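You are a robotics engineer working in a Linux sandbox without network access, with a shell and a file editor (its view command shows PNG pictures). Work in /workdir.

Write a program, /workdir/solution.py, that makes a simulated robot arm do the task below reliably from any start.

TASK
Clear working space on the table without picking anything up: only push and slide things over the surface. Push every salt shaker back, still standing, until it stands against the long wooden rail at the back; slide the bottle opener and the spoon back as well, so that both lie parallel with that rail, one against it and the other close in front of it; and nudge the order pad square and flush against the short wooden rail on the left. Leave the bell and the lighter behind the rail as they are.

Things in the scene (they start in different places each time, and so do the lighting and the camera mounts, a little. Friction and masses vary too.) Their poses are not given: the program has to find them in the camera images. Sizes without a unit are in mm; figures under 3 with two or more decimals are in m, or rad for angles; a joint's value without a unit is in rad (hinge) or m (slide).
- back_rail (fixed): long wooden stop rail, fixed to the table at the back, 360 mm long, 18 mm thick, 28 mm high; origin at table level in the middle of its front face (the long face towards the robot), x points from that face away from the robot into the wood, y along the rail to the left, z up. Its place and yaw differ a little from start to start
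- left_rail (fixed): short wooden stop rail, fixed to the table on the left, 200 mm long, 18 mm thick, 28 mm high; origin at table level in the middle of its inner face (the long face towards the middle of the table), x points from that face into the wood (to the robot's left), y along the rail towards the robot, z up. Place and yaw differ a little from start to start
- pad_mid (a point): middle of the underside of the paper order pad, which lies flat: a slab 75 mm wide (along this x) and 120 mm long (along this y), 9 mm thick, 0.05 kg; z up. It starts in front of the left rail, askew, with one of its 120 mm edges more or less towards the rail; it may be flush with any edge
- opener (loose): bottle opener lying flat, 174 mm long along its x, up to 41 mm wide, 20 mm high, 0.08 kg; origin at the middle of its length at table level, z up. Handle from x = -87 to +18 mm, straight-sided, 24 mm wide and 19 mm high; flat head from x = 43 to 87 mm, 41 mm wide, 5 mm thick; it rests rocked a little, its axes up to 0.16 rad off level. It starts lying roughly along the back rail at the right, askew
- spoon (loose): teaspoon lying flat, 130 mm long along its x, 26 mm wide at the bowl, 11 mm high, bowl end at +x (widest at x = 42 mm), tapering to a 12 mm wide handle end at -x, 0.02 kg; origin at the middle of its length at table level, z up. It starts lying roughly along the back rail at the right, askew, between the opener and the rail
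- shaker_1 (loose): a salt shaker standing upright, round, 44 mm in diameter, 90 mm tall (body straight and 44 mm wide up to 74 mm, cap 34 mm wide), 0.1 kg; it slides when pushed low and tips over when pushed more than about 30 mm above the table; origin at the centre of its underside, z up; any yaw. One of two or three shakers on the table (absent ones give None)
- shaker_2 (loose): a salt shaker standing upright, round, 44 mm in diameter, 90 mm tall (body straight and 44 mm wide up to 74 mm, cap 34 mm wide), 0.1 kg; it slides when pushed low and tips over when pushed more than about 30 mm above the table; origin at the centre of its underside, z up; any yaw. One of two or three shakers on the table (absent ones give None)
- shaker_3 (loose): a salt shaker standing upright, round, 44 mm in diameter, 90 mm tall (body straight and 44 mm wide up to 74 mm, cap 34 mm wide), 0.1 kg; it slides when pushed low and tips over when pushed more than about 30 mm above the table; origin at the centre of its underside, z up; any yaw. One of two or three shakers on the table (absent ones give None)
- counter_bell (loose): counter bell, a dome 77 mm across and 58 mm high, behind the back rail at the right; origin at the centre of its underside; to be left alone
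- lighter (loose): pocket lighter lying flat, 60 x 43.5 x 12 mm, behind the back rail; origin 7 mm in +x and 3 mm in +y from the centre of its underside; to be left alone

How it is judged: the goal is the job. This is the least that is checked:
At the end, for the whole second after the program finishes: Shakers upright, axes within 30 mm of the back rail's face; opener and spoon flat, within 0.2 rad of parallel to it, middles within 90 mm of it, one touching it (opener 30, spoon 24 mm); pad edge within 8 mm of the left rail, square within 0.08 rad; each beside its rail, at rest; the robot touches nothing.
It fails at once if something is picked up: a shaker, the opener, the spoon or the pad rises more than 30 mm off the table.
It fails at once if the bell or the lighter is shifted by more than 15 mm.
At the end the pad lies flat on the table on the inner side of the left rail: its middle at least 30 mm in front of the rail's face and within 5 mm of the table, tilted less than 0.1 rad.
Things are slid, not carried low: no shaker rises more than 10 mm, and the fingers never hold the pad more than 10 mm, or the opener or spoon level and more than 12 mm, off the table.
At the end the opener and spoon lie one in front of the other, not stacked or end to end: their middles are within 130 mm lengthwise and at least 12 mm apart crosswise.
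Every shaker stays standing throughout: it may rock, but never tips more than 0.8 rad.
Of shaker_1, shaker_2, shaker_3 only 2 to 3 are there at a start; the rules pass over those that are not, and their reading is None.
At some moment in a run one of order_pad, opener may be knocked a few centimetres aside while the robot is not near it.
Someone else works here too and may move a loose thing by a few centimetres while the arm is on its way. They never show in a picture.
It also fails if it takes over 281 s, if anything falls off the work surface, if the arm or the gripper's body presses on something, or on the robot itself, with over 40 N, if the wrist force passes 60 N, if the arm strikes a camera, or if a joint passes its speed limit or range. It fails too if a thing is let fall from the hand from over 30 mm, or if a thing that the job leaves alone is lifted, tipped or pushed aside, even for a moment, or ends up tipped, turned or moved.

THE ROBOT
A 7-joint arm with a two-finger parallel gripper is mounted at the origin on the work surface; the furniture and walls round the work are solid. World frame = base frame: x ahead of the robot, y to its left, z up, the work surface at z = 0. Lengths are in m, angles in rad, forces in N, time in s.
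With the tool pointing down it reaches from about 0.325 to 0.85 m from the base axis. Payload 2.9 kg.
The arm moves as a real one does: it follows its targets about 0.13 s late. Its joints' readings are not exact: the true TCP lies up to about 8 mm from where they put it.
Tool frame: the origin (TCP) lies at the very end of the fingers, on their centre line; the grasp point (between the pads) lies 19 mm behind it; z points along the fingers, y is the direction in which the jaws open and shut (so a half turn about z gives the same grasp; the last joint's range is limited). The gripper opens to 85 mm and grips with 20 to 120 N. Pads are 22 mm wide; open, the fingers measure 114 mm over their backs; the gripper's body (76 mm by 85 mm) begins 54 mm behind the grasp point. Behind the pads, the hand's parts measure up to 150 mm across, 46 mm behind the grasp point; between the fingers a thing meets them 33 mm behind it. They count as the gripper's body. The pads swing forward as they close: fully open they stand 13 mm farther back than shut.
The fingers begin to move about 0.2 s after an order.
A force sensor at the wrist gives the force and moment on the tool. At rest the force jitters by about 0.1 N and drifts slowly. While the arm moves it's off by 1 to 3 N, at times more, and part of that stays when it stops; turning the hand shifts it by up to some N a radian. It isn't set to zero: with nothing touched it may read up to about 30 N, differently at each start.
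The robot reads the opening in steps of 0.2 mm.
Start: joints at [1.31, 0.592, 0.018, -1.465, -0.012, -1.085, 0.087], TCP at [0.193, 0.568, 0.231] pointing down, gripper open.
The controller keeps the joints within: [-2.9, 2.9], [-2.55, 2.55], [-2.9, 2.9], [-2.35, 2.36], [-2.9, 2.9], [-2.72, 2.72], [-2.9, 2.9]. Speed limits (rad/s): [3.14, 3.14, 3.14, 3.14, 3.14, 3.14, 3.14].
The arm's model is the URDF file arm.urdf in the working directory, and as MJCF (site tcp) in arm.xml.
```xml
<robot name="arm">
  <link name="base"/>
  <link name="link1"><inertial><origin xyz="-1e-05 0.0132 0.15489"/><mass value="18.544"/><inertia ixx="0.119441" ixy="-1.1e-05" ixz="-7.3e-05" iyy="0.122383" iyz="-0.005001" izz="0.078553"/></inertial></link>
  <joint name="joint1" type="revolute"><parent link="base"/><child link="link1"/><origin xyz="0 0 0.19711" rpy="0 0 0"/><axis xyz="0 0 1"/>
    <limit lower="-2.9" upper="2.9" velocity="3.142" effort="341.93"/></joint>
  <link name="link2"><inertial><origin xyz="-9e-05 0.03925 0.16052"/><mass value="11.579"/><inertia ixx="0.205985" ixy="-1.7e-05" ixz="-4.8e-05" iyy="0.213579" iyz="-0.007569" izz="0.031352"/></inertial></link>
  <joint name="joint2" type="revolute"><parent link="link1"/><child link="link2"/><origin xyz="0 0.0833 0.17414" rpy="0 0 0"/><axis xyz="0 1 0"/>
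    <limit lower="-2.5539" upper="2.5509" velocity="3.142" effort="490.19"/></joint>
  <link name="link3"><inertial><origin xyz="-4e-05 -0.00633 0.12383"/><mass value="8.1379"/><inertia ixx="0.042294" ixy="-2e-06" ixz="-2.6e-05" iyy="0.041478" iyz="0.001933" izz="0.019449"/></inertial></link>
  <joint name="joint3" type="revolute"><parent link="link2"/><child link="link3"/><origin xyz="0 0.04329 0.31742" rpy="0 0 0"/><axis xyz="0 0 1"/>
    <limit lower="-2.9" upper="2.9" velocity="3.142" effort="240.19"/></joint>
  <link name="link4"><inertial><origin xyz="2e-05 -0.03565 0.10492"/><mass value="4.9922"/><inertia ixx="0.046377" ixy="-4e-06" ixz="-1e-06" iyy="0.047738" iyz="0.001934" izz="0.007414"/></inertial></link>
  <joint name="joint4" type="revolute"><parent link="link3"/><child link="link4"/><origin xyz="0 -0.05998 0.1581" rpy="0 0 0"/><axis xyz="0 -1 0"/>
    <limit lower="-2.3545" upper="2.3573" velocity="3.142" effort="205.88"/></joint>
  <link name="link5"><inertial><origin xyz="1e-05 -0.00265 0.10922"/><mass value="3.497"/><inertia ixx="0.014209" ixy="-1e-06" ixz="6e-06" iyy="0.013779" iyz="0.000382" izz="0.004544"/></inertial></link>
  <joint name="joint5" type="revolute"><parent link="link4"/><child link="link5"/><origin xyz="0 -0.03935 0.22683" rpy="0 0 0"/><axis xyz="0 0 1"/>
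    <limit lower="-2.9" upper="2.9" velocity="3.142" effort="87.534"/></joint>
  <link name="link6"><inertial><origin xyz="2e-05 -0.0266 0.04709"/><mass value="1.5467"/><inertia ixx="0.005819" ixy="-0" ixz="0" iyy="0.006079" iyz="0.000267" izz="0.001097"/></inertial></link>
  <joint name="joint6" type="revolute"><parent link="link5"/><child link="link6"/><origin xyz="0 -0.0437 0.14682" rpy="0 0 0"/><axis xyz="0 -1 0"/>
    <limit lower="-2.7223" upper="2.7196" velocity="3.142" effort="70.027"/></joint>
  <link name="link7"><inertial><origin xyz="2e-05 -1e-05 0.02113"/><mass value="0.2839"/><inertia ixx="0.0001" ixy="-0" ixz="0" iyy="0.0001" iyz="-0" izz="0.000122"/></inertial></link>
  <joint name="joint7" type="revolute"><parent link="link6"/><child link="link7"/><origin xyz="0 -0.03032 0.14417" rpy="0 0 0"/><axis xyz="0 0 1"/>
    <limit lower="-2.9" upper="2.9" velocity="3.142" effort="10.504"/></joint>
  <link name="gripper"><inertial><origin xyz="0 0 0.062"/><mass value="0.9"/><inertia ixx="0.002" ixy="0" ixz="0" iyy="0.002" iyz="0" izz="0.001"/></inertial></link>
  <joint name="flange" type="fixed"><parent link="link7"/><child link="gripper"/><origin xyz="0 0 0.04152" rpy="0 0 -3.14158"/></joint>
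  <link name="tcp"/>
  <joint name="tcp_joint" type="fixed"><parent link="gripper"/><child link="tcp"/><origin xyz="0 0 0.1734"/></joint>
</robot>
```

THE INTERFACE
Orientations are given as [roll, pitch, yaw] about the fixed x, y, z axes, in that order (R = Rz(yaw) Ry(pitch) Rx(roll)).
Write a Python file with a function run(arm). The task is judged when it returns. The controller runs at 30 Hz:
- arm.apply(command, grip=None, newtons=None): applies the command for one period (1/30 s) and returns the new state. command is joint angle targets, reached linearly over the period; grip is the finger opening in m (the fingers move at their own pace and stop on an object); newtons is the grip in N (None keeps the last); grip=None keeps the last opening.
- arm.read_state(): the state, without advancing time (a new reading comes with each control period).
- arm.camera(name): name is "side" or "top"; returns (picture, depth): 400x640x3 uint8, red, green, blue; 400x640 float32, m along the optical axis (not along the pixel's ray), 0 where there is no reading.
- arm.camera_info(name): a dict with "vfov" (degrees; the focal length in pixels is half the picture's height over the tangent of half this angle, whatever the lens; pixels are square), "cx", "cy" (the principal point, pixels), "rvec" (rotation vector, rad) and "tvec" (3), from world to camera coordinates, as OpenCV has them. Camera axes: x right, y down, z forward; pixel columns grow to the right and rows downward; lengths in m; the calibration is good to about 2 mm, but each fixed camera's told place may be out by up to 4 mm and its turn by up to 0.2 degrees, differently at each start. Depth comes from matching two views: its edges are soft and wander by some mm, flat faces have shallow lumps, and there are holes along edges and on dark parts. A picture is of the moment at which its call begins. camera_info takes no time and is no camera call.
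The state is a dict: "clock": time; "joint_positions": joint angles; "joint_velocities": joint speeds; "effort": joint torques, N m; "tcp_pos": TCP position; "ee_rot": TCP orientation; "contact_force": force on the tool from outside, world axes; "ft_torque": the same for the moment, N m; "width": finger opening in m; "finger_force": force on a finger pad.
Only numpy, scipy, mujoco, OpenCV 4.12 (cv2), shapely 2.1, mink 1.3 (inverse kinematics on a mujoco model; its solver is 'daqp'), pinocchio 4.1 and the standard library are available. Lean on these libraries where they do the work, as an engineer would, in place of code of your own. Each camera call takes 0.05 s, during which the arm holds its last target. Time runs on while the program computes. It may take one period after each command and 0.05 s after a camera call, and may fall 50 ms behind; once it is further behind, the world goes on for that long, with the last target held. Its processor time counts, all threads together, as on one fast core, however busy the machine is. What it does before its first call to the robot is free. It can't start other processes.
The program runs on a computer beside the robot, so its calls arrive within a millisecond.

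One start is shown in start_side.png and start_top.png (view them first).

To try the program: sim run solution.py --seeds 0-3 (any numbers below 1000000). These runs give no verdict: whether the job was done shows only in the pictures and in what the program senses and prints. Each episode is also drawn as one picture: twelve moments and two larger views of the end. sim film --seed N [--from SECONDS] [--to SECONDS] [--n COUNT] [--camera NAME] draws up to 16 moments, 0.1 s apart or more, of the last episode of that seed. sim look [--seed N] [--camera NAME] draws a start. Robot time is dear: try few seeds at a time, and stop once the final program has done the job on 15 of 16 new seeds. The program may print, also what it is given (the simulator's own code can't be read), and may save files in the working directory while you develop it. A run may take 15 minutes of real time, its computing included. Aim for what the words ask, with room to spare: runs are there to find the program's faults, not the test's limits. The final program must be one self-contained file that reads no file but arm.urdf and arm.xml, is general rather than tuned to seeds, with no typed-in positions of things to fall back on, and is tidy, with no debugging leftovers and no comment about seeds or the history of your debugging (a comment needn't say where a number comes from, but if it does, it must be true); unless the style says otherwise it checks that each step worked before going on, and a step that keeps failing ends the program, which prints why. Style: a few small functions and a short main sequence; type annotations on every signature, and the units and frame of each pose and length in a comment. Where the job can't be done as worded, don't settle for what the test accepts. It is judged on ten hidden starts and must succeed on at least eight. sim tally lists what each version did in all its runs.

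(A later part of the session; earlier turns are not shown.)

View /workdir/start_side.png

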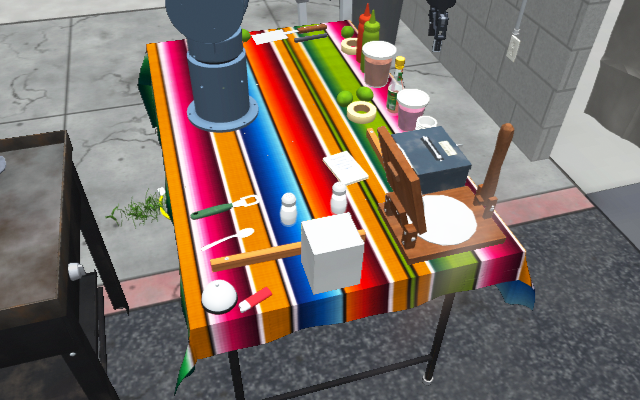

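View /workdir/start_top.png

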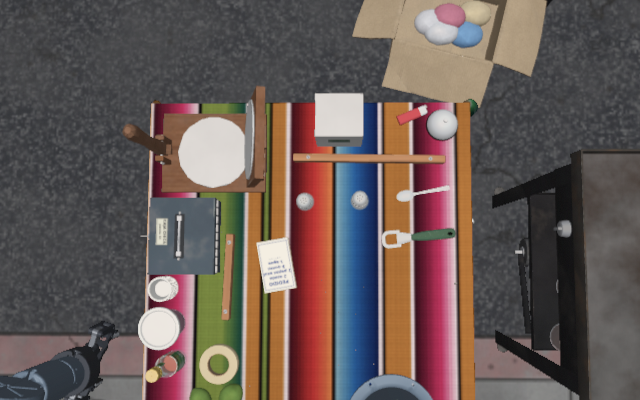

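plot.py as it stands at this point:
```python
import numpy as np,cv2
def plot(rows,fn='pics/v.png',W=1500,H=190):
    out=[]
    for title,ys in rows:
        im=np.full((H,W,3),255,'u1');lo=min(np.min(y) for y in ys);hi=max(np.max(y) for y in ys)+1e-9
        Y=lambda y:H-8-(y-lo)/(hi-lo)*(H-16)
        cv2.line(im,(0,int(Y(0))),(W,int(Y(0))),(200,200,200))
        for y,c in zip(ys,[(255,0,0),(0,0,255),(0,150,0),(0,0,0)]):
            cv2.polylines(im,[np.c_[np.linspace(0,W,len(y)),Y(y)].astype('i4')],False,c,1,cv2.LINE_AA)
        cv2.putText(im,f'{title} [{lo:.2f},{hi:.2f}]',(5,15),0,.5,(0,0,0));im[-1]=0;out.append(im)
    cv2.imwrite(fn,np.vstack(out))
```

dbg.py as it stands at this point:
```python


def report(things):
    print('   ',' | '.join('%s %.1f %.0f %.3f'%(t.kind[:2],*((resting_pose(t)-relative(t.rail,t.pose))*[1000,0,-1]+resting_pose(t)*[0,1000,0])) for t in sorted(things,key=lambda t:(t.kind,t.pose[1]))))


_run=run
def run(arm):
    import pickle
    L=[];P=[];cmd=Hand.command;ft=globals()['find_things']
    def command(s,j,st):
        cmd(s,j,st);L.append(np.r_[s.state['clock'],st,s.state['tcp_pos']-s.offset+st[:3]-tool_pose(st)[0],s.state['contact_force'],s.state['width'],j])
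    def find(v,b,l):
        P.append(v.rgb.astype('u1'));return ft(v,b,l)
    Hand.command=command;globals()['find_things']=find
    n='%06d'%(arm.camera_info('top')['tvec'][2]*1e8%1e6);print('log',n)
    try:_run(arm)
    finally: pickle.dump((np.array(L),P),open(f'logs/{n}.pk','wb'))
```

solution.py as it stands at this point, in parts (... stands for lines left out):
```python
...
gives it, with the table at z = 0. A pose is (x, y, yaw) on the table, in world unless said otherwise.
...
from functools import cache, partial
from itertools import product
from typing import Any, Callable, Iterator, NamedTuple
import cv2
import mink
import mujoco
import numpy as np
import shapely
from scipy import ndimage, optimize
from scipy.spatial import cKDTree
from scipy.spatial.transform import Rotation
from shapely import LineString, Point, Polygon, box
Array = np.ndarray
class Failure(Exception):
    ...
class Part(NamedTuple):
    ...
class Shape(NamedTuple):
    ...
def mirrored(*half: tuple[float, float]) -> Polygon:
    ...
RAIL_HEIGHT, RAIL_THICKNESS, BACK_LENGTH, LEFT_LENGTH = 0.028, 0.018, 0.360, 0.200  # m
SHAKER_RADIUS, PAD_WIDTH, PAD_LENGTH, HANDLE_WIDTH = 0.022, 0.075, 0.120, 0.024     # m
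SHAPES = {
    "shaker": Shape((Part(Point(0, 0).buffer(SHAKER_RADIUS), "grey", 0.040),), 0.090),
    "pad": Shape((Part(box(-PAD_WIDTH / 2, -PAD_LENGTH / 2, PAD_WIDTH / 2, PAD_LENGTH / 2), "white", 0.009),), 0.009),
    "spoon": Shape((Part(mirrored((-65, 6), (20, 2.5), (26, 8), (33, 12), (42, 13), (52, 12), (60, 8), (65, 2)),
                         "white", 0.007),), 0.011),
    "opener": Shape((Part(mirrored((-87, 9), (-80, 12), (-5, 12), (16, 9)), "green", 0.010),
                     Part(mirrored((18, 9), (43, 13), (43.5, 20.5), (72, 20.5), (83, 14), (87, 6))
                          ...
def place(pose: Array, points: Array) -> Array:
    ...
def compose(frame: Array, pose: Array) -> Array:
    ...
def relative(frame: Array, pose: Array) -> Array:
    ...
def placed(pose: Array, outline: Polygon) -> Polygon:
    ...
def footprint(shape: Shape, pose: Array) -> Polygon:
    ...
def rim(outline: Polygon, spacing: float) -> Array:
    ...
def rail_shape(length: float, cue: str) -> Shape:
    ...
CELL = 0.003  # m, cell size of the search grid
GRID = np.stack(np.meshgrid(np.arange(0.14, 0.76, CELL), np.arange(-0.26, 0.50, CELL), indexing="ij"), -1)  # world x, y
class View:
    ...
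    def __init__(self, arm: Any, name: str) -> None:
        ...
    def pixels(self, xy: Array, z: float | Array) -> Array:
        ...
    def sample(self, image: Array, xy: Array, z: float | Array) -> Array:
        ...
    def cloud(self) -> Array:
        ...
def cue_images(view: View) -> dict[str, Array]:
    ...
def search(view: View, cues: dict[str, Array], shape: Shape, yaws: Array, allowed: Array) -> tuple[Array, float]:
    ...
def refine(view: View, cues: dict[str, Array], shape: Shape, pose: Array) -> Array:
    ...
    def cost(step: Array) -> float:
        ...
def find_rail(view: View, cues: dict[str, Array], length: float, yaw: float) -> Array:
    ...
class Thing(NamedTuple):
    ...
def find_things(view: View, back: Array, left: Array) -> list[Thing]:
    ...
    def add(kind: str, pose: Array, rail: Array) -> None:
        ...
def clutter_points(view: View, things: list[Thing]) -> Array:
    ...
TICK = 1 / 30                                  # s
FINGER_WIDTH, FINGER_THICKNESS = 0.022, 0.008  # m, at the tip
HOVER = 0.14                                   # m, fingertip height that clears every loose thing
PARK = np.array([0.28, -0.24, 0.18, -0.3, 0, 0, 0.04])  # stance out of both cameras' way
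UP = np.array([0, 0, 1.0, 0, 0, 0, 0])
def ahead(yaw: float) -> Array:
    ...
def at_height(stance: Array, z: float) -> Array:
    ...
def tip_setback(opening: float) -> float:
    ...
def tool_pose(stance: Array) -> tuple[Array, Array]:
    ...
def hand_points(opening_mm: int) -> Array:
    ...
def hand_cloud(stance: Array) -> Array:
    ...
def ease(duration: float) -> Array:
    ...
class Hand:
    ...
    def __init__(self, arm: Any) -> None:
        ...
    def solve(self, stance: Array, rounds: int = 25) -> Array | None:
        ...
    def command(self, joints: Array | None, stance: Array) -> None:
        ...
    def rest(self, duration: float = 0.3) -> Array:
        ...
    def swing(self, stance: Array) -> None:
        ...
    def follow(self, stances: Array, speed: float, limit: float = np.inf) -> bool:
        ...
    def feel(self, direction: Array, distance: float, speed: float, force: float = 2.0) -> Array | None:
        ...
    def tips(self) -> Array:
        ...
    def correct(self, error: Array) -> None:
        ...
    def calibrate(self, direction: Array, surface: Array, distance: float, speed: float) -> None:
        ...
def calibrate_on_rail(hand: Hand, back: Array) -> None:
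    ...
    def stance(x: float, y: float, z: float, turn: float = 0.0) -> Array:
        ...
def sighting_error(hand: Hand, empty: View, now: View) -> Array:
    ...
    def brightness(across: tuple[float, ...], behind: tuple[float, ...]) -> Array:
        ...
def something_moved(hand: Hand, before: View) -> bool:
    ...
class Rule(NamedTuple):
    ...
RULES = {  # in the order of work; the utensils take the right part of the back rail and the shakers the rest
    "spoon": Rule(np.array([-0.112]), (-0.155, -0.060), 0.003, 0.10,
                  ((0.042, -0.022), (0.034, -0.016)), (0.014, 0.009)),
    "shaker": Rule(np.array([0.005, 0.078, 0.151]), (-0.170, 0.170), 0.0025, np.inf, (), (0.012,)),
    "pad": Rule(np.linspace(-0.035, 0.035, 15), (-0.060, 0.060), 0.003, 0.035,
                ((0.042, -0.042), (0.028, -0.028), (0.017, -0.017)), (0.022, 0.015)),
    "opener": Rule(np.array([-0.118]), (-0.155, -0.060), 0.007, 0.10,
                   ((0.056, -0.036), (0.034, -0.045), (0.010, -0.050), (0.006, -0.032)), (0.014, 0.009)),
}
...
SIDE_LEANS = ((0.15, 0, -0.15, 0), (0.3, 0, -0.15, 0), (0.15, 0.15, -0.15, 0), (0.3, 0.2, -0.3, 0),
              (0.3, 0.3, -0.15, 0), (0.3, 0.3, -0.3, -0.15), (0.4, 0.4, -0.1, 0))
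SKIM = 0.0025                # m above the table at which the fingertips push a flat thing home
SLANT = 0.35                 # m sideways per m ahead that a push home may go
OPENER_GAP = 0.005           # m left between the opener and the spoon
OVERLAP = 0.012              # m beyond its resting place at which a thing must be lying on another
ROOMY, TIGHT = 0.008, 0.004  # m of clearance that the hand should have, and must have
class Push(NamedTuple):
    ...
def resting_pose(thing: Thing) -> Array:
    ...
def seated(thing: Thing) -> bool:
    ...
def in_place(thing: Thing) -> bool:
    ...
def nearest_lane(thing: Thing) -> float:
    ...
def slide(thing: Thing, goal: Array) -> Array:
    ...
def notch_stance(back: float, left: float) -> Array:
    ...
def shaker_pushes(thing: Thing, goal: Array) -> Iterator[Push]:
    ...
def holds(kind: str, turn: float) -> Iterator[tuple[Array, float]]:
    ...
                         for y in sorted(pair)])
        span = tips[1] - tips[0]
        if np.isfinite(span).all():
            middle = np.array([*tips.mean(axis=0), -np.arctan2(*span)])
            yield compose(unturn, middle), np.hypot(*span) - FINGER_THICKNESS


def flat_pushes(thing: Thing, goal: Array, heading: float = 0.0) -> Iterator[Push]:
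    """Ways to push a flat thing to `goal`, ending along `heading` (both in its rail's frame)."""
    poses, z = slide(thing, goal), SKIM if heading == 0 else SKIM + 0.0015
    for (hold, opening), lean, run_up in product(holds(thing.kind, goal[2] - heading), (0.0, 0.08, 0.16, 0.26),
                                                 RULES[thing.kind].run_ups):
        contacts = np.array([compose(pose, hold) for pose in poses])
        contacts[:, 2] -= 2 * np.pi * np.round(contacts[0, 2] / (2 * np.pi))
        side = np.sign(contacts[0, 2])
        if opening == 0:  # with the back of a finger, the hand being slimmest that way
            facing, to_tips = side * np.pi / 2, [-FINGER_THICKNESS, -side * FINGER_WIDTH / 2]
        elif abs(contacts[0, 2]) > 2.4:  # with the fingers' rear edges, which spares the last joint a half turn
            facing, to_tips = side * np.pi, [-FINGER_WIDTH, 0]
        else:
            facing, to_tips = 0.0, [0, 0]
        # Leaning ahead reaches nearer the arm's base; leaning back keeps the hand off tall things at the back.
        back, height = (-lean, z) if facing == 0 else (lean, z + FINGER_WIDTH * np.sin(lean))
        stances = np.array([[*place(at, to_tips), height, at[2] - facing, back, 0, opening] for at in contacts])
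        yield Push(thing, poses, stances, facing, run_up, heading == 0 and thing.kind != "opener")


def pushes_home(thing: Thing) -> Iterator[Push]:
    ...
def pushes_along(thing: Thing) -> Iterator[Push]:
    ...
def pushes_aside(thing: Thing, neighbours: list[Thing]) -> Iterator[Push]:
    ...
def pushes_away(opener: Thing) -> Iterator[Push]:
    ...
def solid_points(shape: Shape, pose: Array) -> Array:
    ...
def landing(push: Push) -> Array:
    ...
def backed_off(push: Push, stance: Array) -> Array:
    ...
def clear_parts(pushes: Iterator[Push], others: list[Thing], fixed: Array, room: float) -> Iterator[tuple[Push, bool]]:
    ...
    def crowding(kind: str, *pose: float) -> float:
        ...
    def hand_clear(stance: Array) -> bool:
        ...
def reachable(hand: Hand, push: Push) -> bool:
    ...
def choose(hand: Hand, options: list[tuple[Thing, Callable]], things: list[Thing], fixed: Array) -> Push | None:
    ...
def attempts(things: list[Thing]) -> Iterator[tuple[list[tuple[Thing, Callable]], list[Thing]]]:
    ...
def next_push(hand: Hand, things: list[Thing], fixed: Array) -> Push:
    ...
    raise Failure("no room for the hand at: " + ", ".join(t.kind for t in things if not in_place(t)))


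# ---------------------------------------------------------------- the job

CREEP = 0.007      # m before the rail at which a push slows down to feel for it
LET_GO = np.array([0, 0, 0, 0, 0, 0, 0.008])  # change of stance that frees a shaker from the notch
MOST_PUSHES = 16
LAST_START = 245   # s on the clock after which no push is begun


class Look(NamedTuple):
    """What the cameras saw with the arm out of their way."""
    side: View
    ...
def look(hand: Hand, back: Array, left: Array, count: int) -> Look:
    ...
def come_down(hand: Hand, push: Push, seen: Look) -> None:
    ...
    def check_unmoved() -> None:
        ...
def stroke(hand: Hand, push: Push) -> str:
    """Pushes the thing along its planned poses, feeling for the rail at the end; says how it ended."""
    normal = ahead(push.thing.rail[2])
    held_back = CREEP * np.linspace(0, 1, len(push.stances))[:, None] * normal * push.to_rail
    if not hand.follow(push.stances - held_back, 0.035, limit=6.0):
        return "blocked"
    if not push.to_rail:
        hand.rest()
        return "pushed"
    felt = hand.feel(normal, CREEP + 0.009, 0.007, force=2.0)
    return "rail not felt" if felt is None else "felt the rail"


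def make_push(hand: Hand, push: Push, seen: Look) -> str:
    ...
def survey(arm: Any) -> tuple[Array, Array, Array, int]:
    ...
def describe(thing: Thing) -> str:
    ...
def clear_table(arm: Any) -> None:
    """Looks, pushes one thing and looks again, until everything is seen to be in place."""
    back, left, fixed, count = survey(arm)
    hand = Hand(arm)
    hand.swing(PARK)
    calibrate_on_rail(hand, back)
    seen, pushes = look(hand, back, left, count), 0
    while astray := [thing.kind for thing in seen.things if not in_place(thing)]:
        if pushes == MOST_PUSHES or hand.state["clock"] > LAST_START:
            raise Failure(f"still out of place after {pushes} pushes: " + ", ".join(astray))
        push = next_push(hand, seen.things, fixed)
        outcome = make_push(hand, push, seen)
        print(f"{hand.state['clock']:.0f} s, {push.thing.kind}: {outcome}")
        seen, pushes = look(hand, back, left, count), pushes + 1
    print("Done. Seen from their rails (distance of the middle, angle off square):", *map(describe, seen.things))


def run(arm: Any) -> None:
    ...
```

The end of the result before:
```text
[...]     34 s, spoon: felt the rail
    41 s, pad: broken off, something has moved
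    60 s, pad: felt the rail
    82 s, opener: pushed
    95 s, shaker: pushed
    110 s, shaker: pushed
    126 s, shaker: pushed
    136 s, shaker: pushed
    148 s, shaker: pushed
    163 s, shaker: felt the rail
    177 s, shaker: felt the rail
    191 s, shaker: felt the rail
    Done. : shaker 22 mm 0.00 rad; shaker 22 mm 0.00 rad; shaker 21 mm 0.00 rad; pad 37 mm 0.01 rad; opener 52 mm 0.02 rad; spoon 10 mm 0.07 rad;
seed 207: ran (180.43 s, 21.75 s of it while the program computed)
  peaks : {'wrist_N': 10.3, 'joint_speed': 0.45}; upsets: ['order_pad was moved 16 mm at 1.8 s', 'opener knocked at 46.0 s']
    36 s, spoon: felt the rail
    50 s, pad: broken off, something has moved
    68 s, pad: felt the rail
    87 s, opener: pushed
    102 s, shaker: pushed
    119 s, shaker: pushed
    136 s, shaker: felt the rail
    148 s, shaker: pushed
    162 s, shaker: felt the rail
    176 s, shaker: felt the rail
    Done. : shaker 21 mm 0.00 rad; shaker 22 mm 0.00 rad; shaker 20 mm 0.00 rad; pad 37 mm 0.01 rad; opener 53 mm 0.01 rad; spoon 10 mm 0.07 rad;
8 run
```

```bash
cd /workdir; sed 's/        outcome = make_push(hand, push, seen)/        print("plan",push.thing.kind,push.stances[[0,-1]].round(3).tolist(),push.run_up)\n&/' full.py > exp.py; cat dbg.py >> exp.py; sed -i 's/^MOST_PUSHES = 16/MOST_PUSHES = 7/' exp.py; sim run exp.py --seeds 202 | grep -v "sight\|felt at" > r; cat r | cut -c1-170; python - <<'E'
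import pickle,numpy as np,cv2,re
from plot import *
n=re.search(r'log (\d+)',open('r').read())[1]
L,P=pickle.load(open(f'logs/{n}.pk','rb'))
T=[P[i][190:370,170:350,::-1] for i in(1,-4,-3,-2)]
cv2.imwrite('pics/e.png',cv2.resize(np.hstack(T),None,fx=2.5,fy=2.5,interpolation=cv2.INTER_CUBIC))
np.set_printoptions(suppress=True,linewidth=200,precision=1)
t=float(re.search(r'(\d+) s, pad',open('r').read())[1]);M=L[(L[:,0]>t-5.5)&(L[:,0]<t-1)]
for r in M[::3]: print(round(r[0],2),r[1:4]*1e3,round(r[4],2),r[8:11]*1e3,r[11:14]-M[:5,11:14].mean(0))
E
```

View /workdir/pics/e.png

```text
seed 202: ran (132.42 s, 8.6 s of it while the program computed)
  peaks (forces smoothed over 0.04 s; joint_speed as a share of its limit): {'wrist_N': 20.06, 'joint_speed': 0.45}; upsets: ['order_pad knocked at 33.7 s']
  printed:
    log 958231
        calib [-0. -0. -1.] 2.0
        calib [1. 0. 0.] -9.7
        calib [-0.  1.  0.] -0.9
        op 113.4 -123 -0.035 | pa 55.0 10 0.219 | sh 104.2 22 -0.000 | sh 108.5 85 -0.000 | sh 80.1 153 -0.000 | sp 59.7 -119 0.076
    plan spoon [[0.515, -0.059, 0.002, 0.231, -0.0, 0.0, 0.057], [0.575, -0.05, 0.002, 0.155, -0.0, 0.0, 0.057]] 0.014
        calib [-0. -0. -1.] -0.7
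    35 s, spoon: felt the rail
        op 113.4 -123 -0.035 | pa 7.5 20 0.123 | sh 104.1 22 -0.000 | sh 108.5 85 -0.000 | sh 80.2 153 -0.000 | sp -2.7 -109 0.071
    plan shaker [[0.472, 0.204, 0.024, -0.078, 0.54, 0.4, 0.028], [0.552, 0.192, 0.024, 0.022, 0.56, 0.4, 0.028]] 0.012
    51 s, shaker: felt the rail
        op 113.4 -123 -0.034 | pa 7.5 20 0.123 | sh 104.2 22 -0.000 | sh 108.5 85 -0.000 | sh -1.0 143 -0.000 | sp -2.7 -109 0.070
    plan shaker [[0.445, 0.136, 0.024, -0.078, 0.54, 0.4, 0.028], [0.553, 0.139, 0.024, 0.022, 0.56, 0.4, 0.028]] 0.012
    68 s, shaker: felt the rail
        op 113.4 -123 -0.035 | pa 7.5 20 0.123 | sh 104.2 22 -0.000 | sh -0.5 88 0.000 | sh -1.0 143 -0.000 | sp -2.7 -109 0.070
    plan shaker [[0.451, 0.073, 0.016, -0.128, 0.38, 0.15, 0.028], [0.556, 0.056, 0.017, 0.022, 0.56, 0.0, 0.028]] 0.012
    85 s, shaker: felt the rail
        op 113.4 -123 -0.034 | pa 7.5 20 0.123 | sh -0.3 5 -0.000 | sh -0.5 88 0.000 | sh -1.0 143 -0.000 | sp -2.7 -109 0.070
    plan pad [[0.323, 0.289, 0.002, 1.729, -0.0, 0.0, 0.076], [0.318, 0.297, 0.002, 1.606, -0.0, 0.0, 0.076]] 0.022
        calib [-0. -0. -1.] -0.6
    99 s, pad: blocked
        op 113.4 -123 -0.035 | pa 6.8 21 0.116 | sh -0.3 5 -0.000 | sh -0.6 88 0.000 | sh -1.0 143 -0.000 | sp -2.7 -109 0.071
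    plan pad [[0.322, 0.29, 0.002, 1.722, -0.0, 0.0, 0.076], [0.318, 0.297, 0.002, 1.606, -0.0, 0.0, 0.076]] 0.022
        calib [-0. -0. -1.] -0.0
    113 s, pad: blocked
        op 113.4 -123 -0.034 | pa 6.2 21 0.107 | sh -0.3 5 -0.000 | sh -0.5 88 0.000 | sh -1.0 143 -0.000 | sp -2.7 -109 0.071
    plan pad [[0.321, 0.291, 0.002, 1.713, -0.0, 0.0, 0.076], [0.318, 0.297, 0.002, 1.606, -0.0, 0.0, 0.076]] 0.022
        calib [-0. -0. -1.] -0.0
    128 s, pad: blocked
        op 113.4 -123 -0.035 | pa 5.9 21 0.101 | sh -0.3 5 0.000 | sh -0.5 88 0.000 | sh -1.0 143 -0.000 | sp -2.7 -109 0.070
    Stopped: still out of place after 7 pushes: pad, opener.
seed 202 drawn, picture: /workdir/pics/film_81_202.png
1 run
93.51 [326.3 267.8   5.2] 1.73 [325.8 267.1   5. ] [ 0.3 -0.3 -0. ]
93.61 [326.3 267.8   5.1] 1.73 [325.6 267.6   5. ] [-0.1  0.1 -0.2]
93.71 [326.3 267.8   4.7] 1.73 [325.6 267.6   5. ] [ 0.2 -0.3 -0.2]
93.81 [326.3 267.8   4.3] 1.73 [325.8 267.8   5. ] [ 0.2 -0.4  0.1]
93.91 [326.3 267.8   3.9] 1.73 [325.9 267.9   4.8] [ 0.2 -0.1  0.3]
94.01 [326.3 267.8   3.5] 1.73 [325.6 267.5   3.9] [ 0.2 -0.3 -0.1]
94.11 [326.3 267.8   3.1] 1.73 [325.4 267.4   3.3] [ 0.  -0.4 -0.1]
94.21 [326.3 267.8   2.7] 1.73 [325.4 267.5   3. ] [-0.  -0.3  0. ]
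94.31 [326.3 267.8   2.3] 1.73 [325.5 267.5   2.7] [ 0.1 -0.3 -0.1]
94.41 [326.3 267.8   1.9] 1.73 [325.5 267.5   2.3] [ 0.3 -0.4 -0.1]
94.51 [326.3 267.8   1.5] 1.73 [325.4 267.5   1.9] [-0.  -0.1 -0.1]
94.61 [326.3 267.8   1.1] 1.73 [325.4 267.4   1.5] [-0.1  0.   0. ]
94.71 [326.3 267.8   0.7] 1.73 [325.4 267.4   1.1] [-0.1 -0.3 -0.1]
94.81 [326.3 267.8   0.3] 1.73 [325.4 267.4   0.7] [ 0.3 -0.2  0.2]
94.91 [326.3 267.8   0.5] 1.73 [325.4 267.4  -0.1] [-0.9  0.4 10.2]
95.01 [326.3 267.8   4.7] 1.73 [325.3 267.4  -0.1] [-0.9  0.5 10.8]
95.11 [326.3 267.8  10.4] 1.73 [325.4 267.4   0. ] [-0.5 -0.6  4.3]
95.21 [326.3 267.8  14.6] 1.73 [325.5 267.6   3.3] [-0.3  0.3  0.5]
95.31 [326.3 267.8  15.5] 1.73 [325.5 267.4  10.1] [-0.3 -1.6  0.3]
95.41 [326.2 268.2  15.1] 1.73 [326.9 269.   14.7] [-0.2 -0.1  0.1]
95.51 [326.1 269.   14.1] 1.73 [326.7 268.7  15.2] [ 0.4 -0.2  0.2]
95.61 [325.9 270.2  12.7] 1.73 [326.7 268.7  15.3] [ 0.2 -0.3 -0.1]
95.71 [325.7 271.6  10.9] 1.73 [326.6 268.6  15.1] [-0.2 -0.5 -0.4]
95.81 [325.4 273.2   9. ] 1.73 [327.7 270.3  14.6] [ 0.2 -0.2  0.1]
95.91 [325.2 274.8   7.1] 1.73 [326.1 271.5  11.7] [ 0.2 -0.6  0.8]
96.01 [324.9 276.2   5.4] 1.73 [324.  271.9   8.4] [ 0.  -0.2 -0.4]
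96.11 [324.8 277.4   4. ] 1.73 [323.9 274.1   5.9] [ 0.8  0.7 -0.7]
96.21 [324.6 278.2   3. ] 1.73 [324.1 276.1   4.3] [-0.3 -0.2 -0.1]
96.31 [324.6 278.6   2.5] 1.73 [324.1 277.3   3.2] [ 0.1 -0.3 -0.6]
96.41 [324.6 278.6   2.5] 1.73 [324.2 278.    2.6] [ 0.1 -0.4 -0.3]
96.56 [324.5 278.9   2.5] 1.73 [324.4 278.3   2.6] [ 0.1 -0.3 -0. ]
96.66 [324.2 280.6   2.5] 1.73 [324.5 278.5   2.6] [ 0.3 -0.5 -0.8]
96.76 [323.8 283.4   2.5] 1.73 [324.7 280.4   2.7] [ 0.6 -0.3  0. ]
96.86 [323.2 287.2   2.5] 1.73 [325.3 284.1   3. ] [ 1.  -0.8 -0. ]
96.96 [323.2 287.2   2.5] 1.73 [324.5 285.6   2.6] [ -0.6 -12.8   8.4]
97.06 [324.2 280.6   2.5] 1.73 [323.4 285.9   2.4] [ -0.7 -13.5   4.8]
97.16 [324.5 279.1   2.7] 1.73 [323.8 285.6   2.3] [ -2.8 -10.6   5.4]
97.26 [324.7 277.8   3.6] 1.73 [325.5 285.    2.2] [-1.3 -7.4  5. ]
97.36 [325.  275.6   5. ] 1.73 [325.4 284.5   2. ] [ 0.9 -1.4  0.6]
97.46 [325.5 273.    6.8] 1.73 [324.3 280.5   1.7] [-0.3 -0.5  0.4]
97.56 [325.9 270.5   8.5] 1.73 [323.7 274.9   2.8] [-0.1 -0.9  0. ]
97.66 [326.2 268.5   9.8] 1.73 [325.3 272.    6.1] [-0.3 -0.1  0.1]
97.76 [326.3 267.6  10.5] 1.73 [326.9 270.3   9. ] [ 0.5 -0.9  0.4]
97.86 [326.3 267.5  11.7] 1.73 [327.8 269.1  10.5] [-0.2  0.  -0.4]
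97.96 [326.3 267.5  18.1] 1.73 [328.  268.9  11.2] [-0.3  0.4 -0.8]
```

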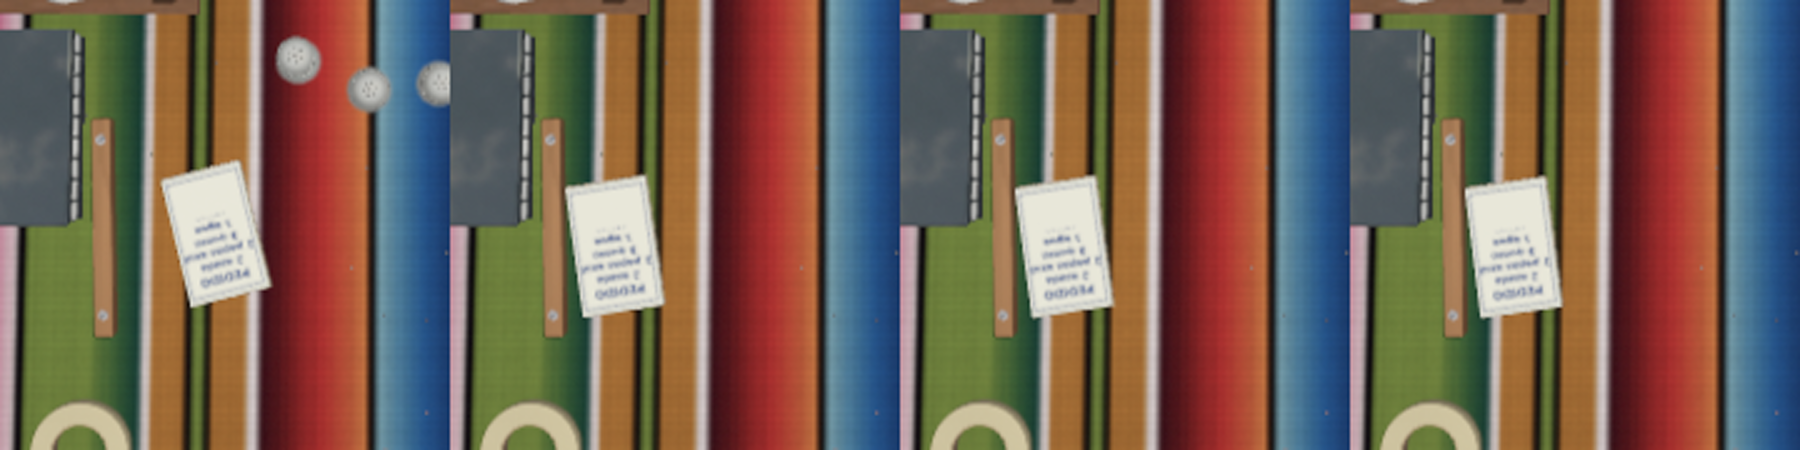

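```bash
cd /workdir; python - <<'E'
s=open('full.py').read()
def rep(a,b):
    global s
    assert a in s,a
    s=s.replace(a,b)
rep('''def flat_pushes(''','''def squared_up(thing: Thing, goal: Array) -> Thing:
    """A flat thing as the fingers should expect it on a push home to `goal` (in its rail's frame).

    If a corner is nearly home, they come in squarer than the thing lies, so that one of them swings it round;
    both at once would jam that corner against the rail.
    """
    x, y, yaw = relative(thing.rail, thing.pose)
    skew, lever = yaw - goal[2], 0.06  # rad; m from the thing's middle to its corners and the fingers, roughly
    free_travel = goal[0] - x - lever * abs(skew)
    turn = np.clip(skew * np.clip(1 - free_travel / 0.03, 0, 1), -0.25, 0.25)
    return thing._replace(pose=compose(thing.rail, np.array([x - lever * abs(turn), y, yaw - turn])))


def flat_pushes(''')
rep('''SKIM + 0.0015
''','''SKIM + 0.0015
    expected = slide(squared_up(thing, goal), goal) if heading == 0 else poses
''')
rep("compose(pose, hold) for pose in poses]","compose(pose, hold) for pose in expected]")
rep('''    held_back = CREEP * np.linspace(0, 1, len(push.stances))[:, None] * normal * push.to_rail
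''','''    to_go = (push.stances[-1] - push.stances) @ normal  # m
    held_back = np.maximum(np.linspace(0, CREEP, len(to_go)), CREEP - to_go)[:, None] * normal * push.to_rail
''')
open('full.py','w').write(s)
E
grep -v '#DEBUG' full.py > solution.py; awk 'length>120{print FNR}' solution.py; cat full.py dbg.py > dev.py
f(){ sed 's/(forces smoothed[^)]*)//; s/Seen from their rails ([^)]*)//' | grep -v "drawn\|printed"; }
sim run solution.py --seeds 202 | f; export OMP_NUM_THREADS=1; python t2.py "[0,21,35,37,26]" > o; grep -c . o; grep FAIL o | sed 's/([48] [^)]*)//g'
```

```text
seed 202: ran (119.96 s, 7.33 s of it while the program computed)
  peaks : {'wrist_N': 12.77, 'joint_speed': 0.45}; upsets: ['order_pad knocked at 33.7 s']
    35 s, spoon: felt the rail
    50 s, shaker: felt the rail
    67 s, shaker: felt the rail
    84 s, shaker: felt the rail
    99 s, pad: felt the rail
    116 s, opener: pushed
    Done. : shaker 21 mm 0.00 rad; shaker 22 mm 0.00 rad; shaker 22 mm 0.00 rad; pad 38 mm 0.00 rad; opener 53 mm 0.01 rad; spoon 10 mm 0.07 rad;
1 run
80
```

```bash
cd /workdir; sim run solution.py --seeds 300-307 > f1; sed 's/(forces smoothed[^)]*)//; s/Seen from their rails ([^)]*)//' f1 | grep -v "drawn\|printed\|felt the rail\|: pushed"
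```

```text
seed 300: ran (169.02 s, 19.48 s of it while the program computed)
  peaks : {'wrist_N': 11.66, 'joint_speed': 0.45}; upsets: ['order_pad was moved 15 mm at 40.3 s']
    41 s, pad: broken off, something has moved
    Done. : shaker 22 mm 0.00 rad; shaker 20 mm 0.00 rad; shaker 20 mm 0.00 rad; pad 37 mm 0.00 rad; opener 53 mm 0.01 rad; spoon 10 mm 0.07 rad;
seed 301: ran (119.53 s, 7.53 s of it while the program computed)
  peaks : {'wrist_N': 11.03, 'joint_speed': 0.45}; upsets: ['order_pad was moved 23 mm at 2.3 s']
    Done. : shaker 22 mm 0.00 rad; shaker 21 mm 0.00 rad; shaker 22 mm 0.00 rad; pad 38 mm 0.00 rad; opener 53 mm 0.01 rad; spoon 11 mm 0.07 rad;
seed 302: ran (162.9 s, 17.63 s of it while the program computed)
  peaks : {'wrist_N': 10.66, 'joint_speed': 0.45}; upsets: ['order_pad was moved 35 mm at 1.9 s']
    Done. : shaker 24 mm 0.00 rad; shaker 21 mm 0.00 rad; shaker 22 mm 0.00 rad; pad 37 mm 0.00 rad; opener 52 mm 0.02 rad; spoon 10 mm 0.07 rad;
seed 303: ran (132.52 s, 16.06 s of it while the program computed)
  peaks : {'wrist_N': 13.45, 'joint_speed': 0.45}; upsets: ['opener knocked at 55.2 s']
    62 s, opener: broken off, something has moved
    Done. : shaker 21 mm 0.00 rad; shaker 21 mm 0.00 rad; pad 38 mm 0.01 rad; opener 52 mm 0.01 rad; spoon 10 mm 0.07 rad;
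seed 304: ran (106.17 s, 6.04 s of it while the program computed)
  peaks : {'wrist_N': 11.22, 'joint_speed': 0.45}
    Done. : shaker 22 mm 0.00 rad; shaker 19 mm 0.00 rad; pad 37 mm 0.00 rad; opener 53 mm 0.01 rad; spoon 10 mm 0.07 rad;
seed 305: ran (163.77 s, 17.77 s of it while the program computed)
  peaks : {'wrist_N': 11.27, 'joint_speed': 0.45}; upsets: ['order_pad was moved 32 mm at 2.0 s', 'order_pad knocked at 18.1 s']
    Done. : shaker 21 mm 0.00 rad; shaker 21 mm 0.00 rad; shaker 20 mm 0.00 rad; pad 38 mm 0.00 rad; opener 53 mm 0.01 rad; spoon 10 mm 0.07 rad;
seed 306: ran (104.48 s, 5.95 s of it while the program computed)
  peaks : {'wrist_N': 13.13, 'joint_speed': 0.45}; upsets: ['order_pad was moved 31 mm at 2.0 s']
    Done. : shaker 21 mm 0.00 rad; shaker 22 mm 0.00 rad; pad 38 mm 0.00 rad; opener 54 mm 0.01 rad; spoon 10 mm 0.07 rad;
seed 307: ran (122.57 s, 7.54 s of it while the program computed)
  peaks : {'wrist_N': 12.15, 'joint_speed': 0.45}
    Done. : shaker 21 mm 0.00 rad; shaker 21 mm 0.00 rad; shaker 21 mm 0.00 rad; pad 38 mm 0.01 rad; opener 51 mm 0.01 rad; spoon 9 mm 0.06 rad;
8 run
```

```bash
cd /workdir; sim run solution.py --seeds 308-315 > f2; sed 's/(forces smoothed[^)]*)//; s/Seen from their rails ([^)]*)//' f2 | grep -v "drawn\|printed\|felt the rail\|: pushed"; python - <<'E'
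import re,cv2,numpy as np
F=re.findall(r'picture: (\S+)',open('f1').read()+open('f2').read());print(len(F))
T=[cv2.resize(cv2.imread(f)[765:1060,160:480],None,fx=1.5,fy=1.5,interpolation=cv2.INTER_CUBIC) for f in F]
cv2.imwrite('pics/e.png',cv2.convertScaleAbs(np.vstack([np.hstack(T[k:k+4]) for k in range(0,16,4)]),alpha=1.4))
E
sim tally solution.py
```

View /workdir/pics/e.png

```text
seed 308: ran (106.55 s, 6.48 s of it while the program computed)
  peaks : {'wrist_N': 13.54, 'joint_speed': 0.45}; upsets: ['order_pad was moved 21 mm at 2.3 s', 'order_pad knocked at 51.3 s']
    Done. : shaker 22 mm 0.00 rad; shaker 21 mm 0.00 rad; pad 38 mm 0.01 rad; opener 52 mm 0.01 rad; spoon 10 mm 0.07 rad;
seed 309: ran (151.6 s, 15.72 s of it while the program computed)
  peaks : {'wrist_N': 11.83, 'joint_speed': 0.45}; upsets: ['order_pad knocked at 38.6 s']
    40 s, pad: broken off, something has moved
    Done. : shaker 20 mm 0.00 rad; shaker 20 mm 0.00 rad; shaker 21 mm 0.00 rad; pad 38 mm 0.00 rad; opener 52 mm 0.01 rad; spoon 9 mm 0.07 rad;
seed 310: ran (120.62 s, 11.78 s of it while the program computed)
  peaks : {'wrist_N': 13.47, 'joint_speed': 0.45}
    Done. : shaker 21 mm 0.00 rad; shaker 19 mm 0.00 rad; pad 38 mm 0.01 rad; opener 52 mm 0.01 rad; spoon 10 mm 0.06 rad;
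seed 311: ran (104.83 s, 5.93 s of it while the program computed)
  peaks : {'wrist_N': 13.76, 'joint_speed': 0.45}; upsets: ['order_pad knocked at 35.1 s']
    Done. : shaker 22 mm 0.00 rad; shaker 21 mm 0.00 rad; pad 37 mm 0.00 rad; opener 53 mm 0.01 rad; spoon 10 mm 0.07 rad;
seed 312: ran (166.34 s, 18.56 s of it while the program computed)
  peaks : {'wrist_N': 11.29, 'joint_speed': 0.45}; upsets: ['order_pad knocked at 20.7 s', 'order_pad was moved 31 mm at 40.5 s']
    41 s, pad: broken off, something has moved
    Done. : shaker 21 mm 0.00 rad; shaker 21 mm 0.00 rad; shaker 21 mm 0.00 rad; pad 38 mm 0.01 rad; opener 52 mm 0.01 rad; spoon 10 mm 0.07 rad;
seed 313: ran (122.73 s, 14.17 s of it while the program computed)
  peaks : {'wrist_N': 10.96, 'joint_speed': 0.45}; upsets: ['order_pad was moved 16 mm at 1.8 s', 'opener knocked at 52.8 s']
    Done. : shaker 22 mm 0.00 rad; shaker 21 mm 0.00 rad; pad 38 mm 0.01 rad; opener 54 mm 0.01 rad; spoon 10 mm 0.06 rad;
seed 314: ran (185.14 s, 18.74 s of it while the program computed)
  peaks : {'wrist_N': 10.37, 'joint_speed': 0.45}; upsets: ['order_pad was moved 18 mm at 2.2 s', 'opener knocked at 36.4 s']
    Done. : shaker 21 mm 0.00 rad; shaker 21 mm 0.00 rad; shaker 21 mm 0.00 rad; pad 38 mm 0.00 rad; opener 52 mm 0.00 rad; spoon 10 mm 0.06 rad;
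seed 315: ran (109.97 s, 6.62 s of it while the program computed)
  peaks : {'wrist_N': 11.47, 'joint_speed': 0.45}; upsets: ['opener knocked at 64.4 s']
    106 s, opener: blocked
    Done. : shaker 22 mm 0.00 rad; shaker 21 mm 0.00 rad; pad 38 mm 0.00 rad; opener 58 mm 0.06 rad; spoon 10 mm 0.06 rad;
8 run
16
versions 1-7: 48 runs
version 8, exp.py: 3 runs, on seeds 0-2; peak wrist force 12 N, highest fall 0 mm, largest shift of a thing to be left alone 0 mm
version 9, exp.py: 1 runs, on seeds 1; peak wrist force 11 N, highest fall 0 mm, largest shift of a thing to be left alone 0 mm
version 10, dev.py: 4 runs, on seeds 0,2-3,7; peak wrist force 14 N, highest fall 0 mm, largest shift of a thing to be left alone 0 mm
version 11, dev.py: 4 runs, on seeds 6,9-10,13; peak wrist force 11 N, highest fall 0 mm, largest shift of a thing to be left alone 0 mm
version 12, exp.py: 1 runs, on seeds 4; peak wrist force 12 N, highest fall 0 mm, largest shift of a thing to be left alone 0 mm
version 13, solution.py: 8 runs, on seeds 100-107; peak wrist force 13 N, highest fall 0 mm, largest shift of a thing to be left alone 0 mm
version 14, dev.py: 1 runs, on seeds 102; peak wrist force 11 N, highest fall 0 mm, largest shift of a thing to be left alone 0 mm
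version 15, dev.py: 1 runs, on seeds 102; peak wrist force 13 N, highest fall 0 mm, largest shift of a thing to be left alone 0 mm
version 16, exp.py: 1 runs, on seeds 4; peak wrist force 12 N, highest fall 0 mm, largest shift of a thing to be left alone 0 mm
version 17, solution.py: 8 runs, on seeds 200-207; peak wrist force 20 N, highest fall 0 mm, largest shift of a thing to be left alone 0 mm
version 18, exp.py: 1 runs, on seeds 202; peak wrist force 20 N, highest fall 0 mm, largest shift of a thing to be left alone 0 mm
version 19, solution.py as it stands: 17 runs, on seeds 202,300-315; peak wrist force 14 N, highest fall 0 mm, largest shift of a thing to be left alone 0 mm
```

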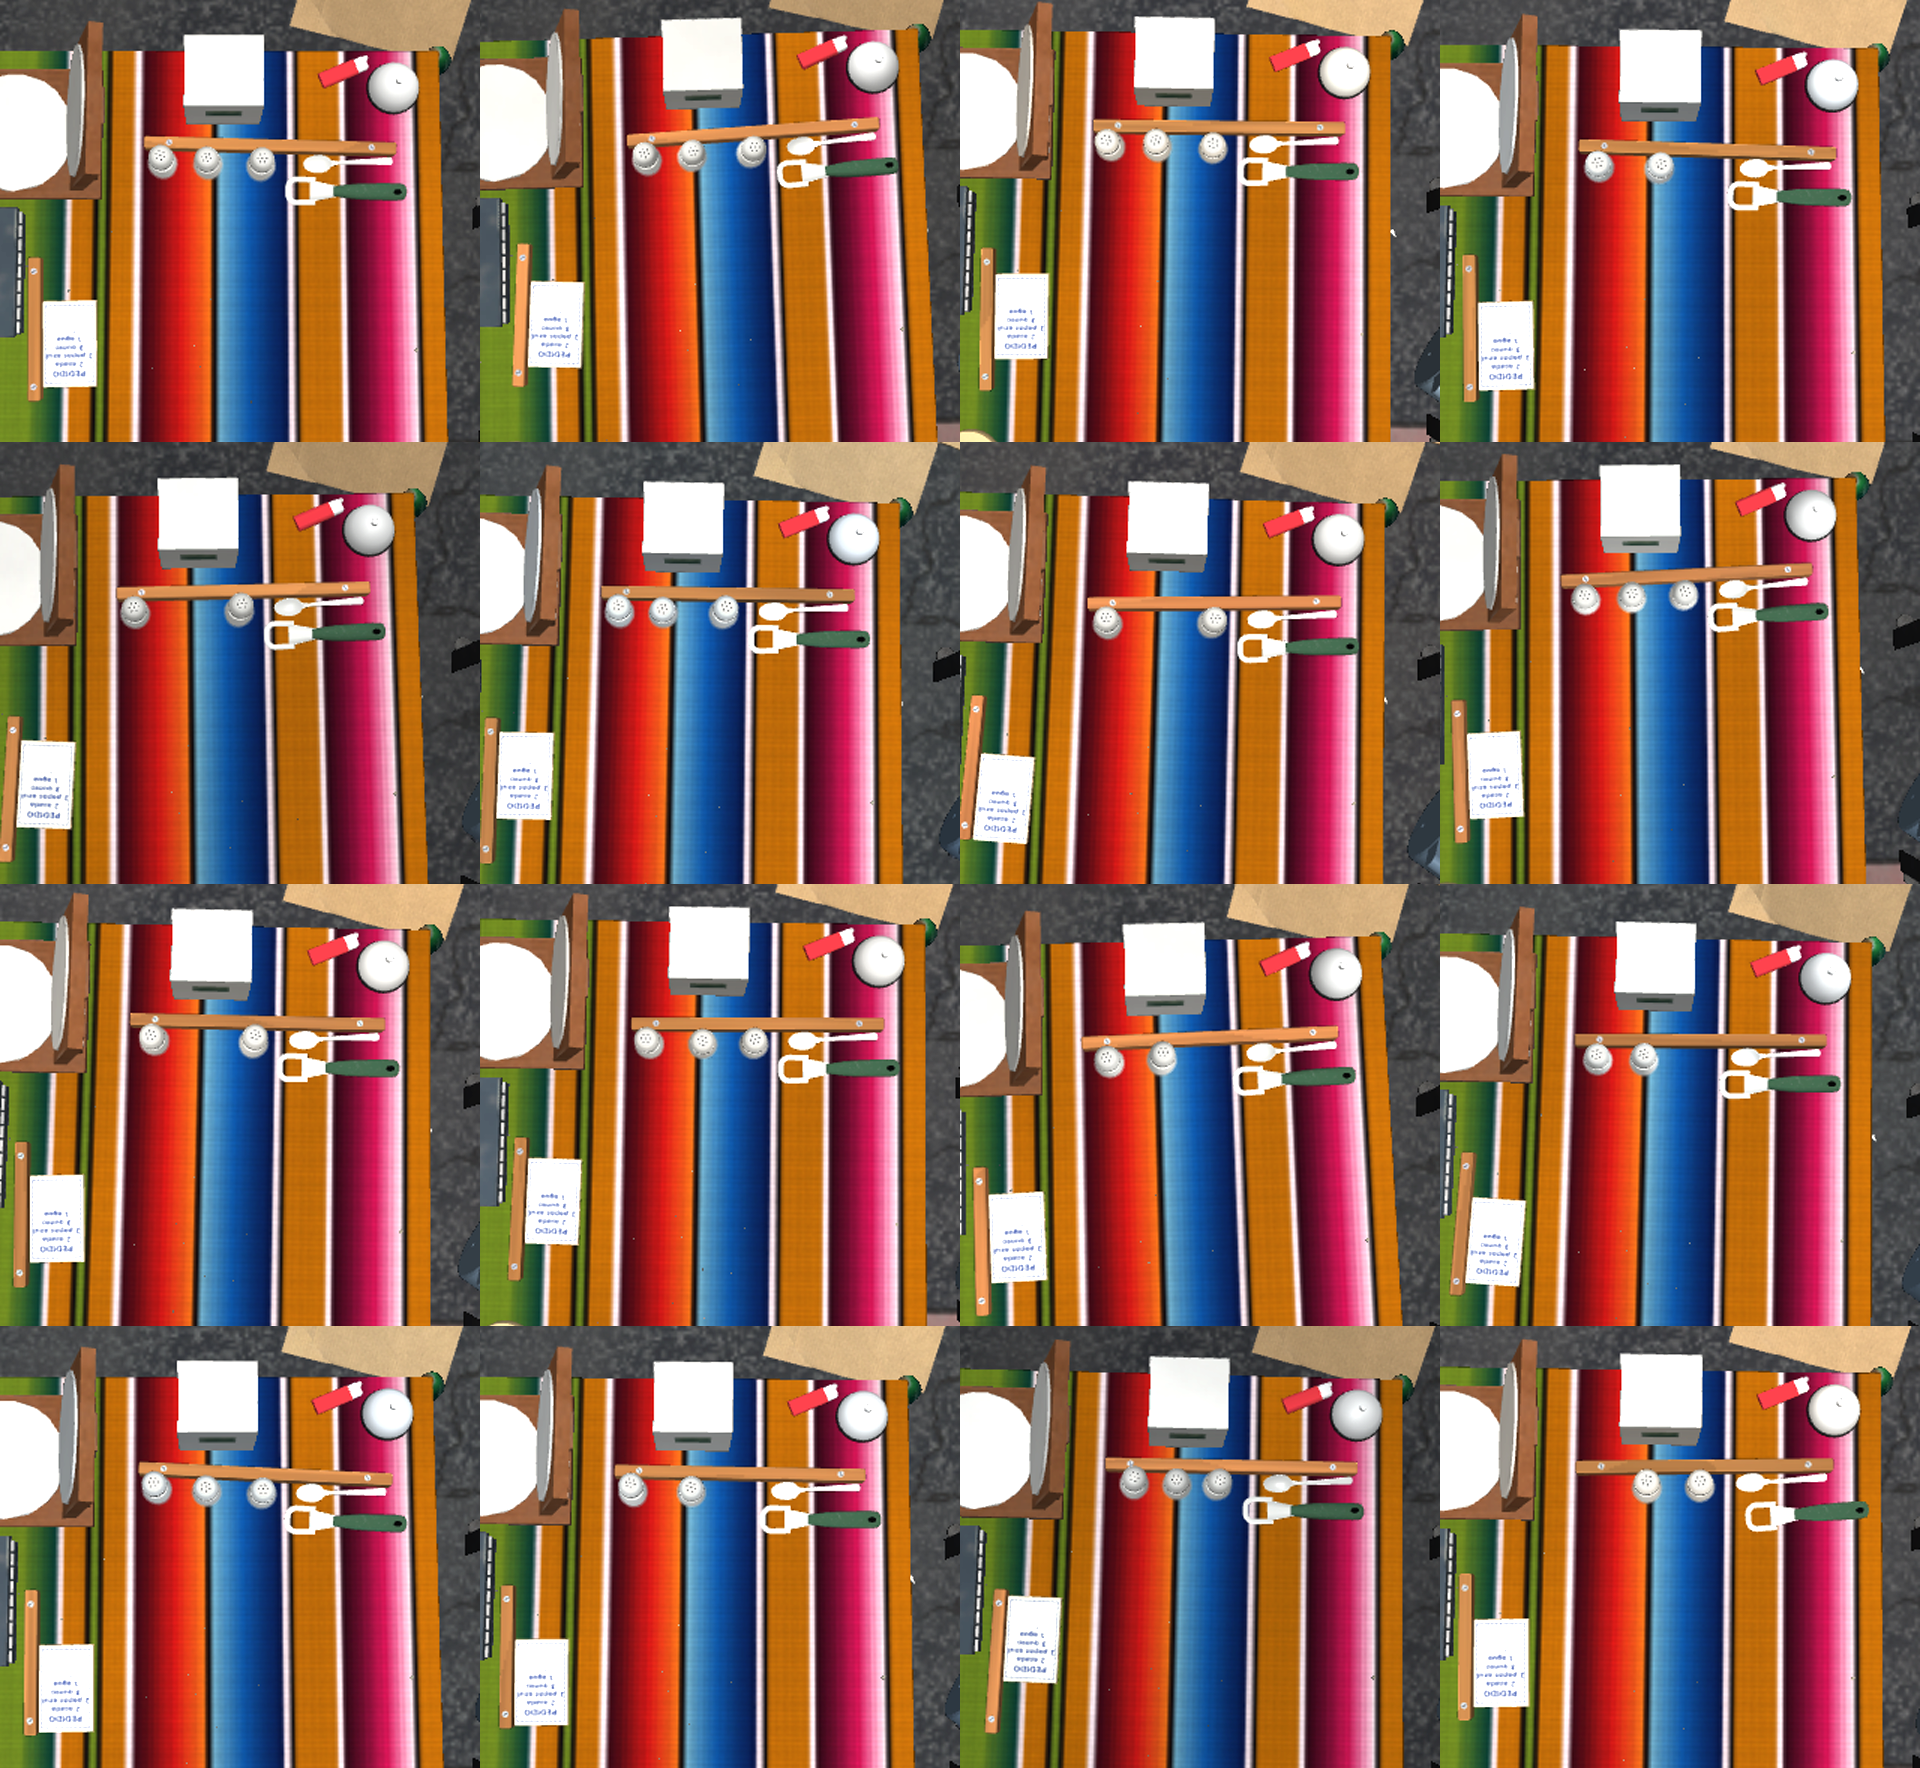

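```bash
cd /workdir; sim film --seed 315 --from 99 --to 105.5 --n 9 --camera side | tee p; cp $(sed 's/picture: //' p) pics/e.png; mkdir -p dev && mv cap.py dbg.py dev.py exp*.py full.py part?.py pl.py plot.py t?.py v?.py viz.py data logs log* o r p f1 f2 dev/ 2>/dev/null; rm -rf __pycache__; ls; wc -l solution.py; grep -c -i "debug\|seed" solution.py
```

View /workdir/pics/e.png

```text
picture: /workdir/pics/part_2_315.png
arm.urdf
arm.xml
dev
pics
solution.py
start_side.png
start_top.png
873 solution.py
0
```

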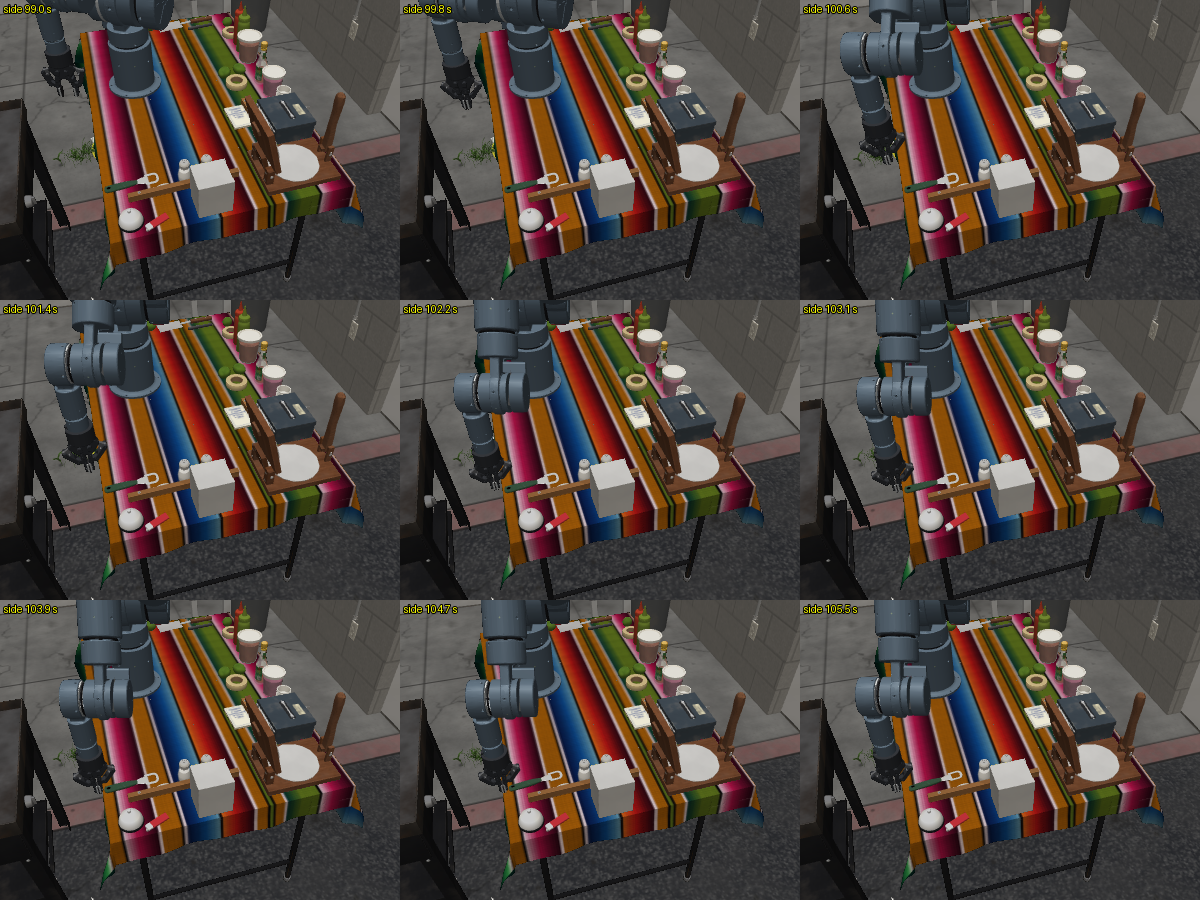

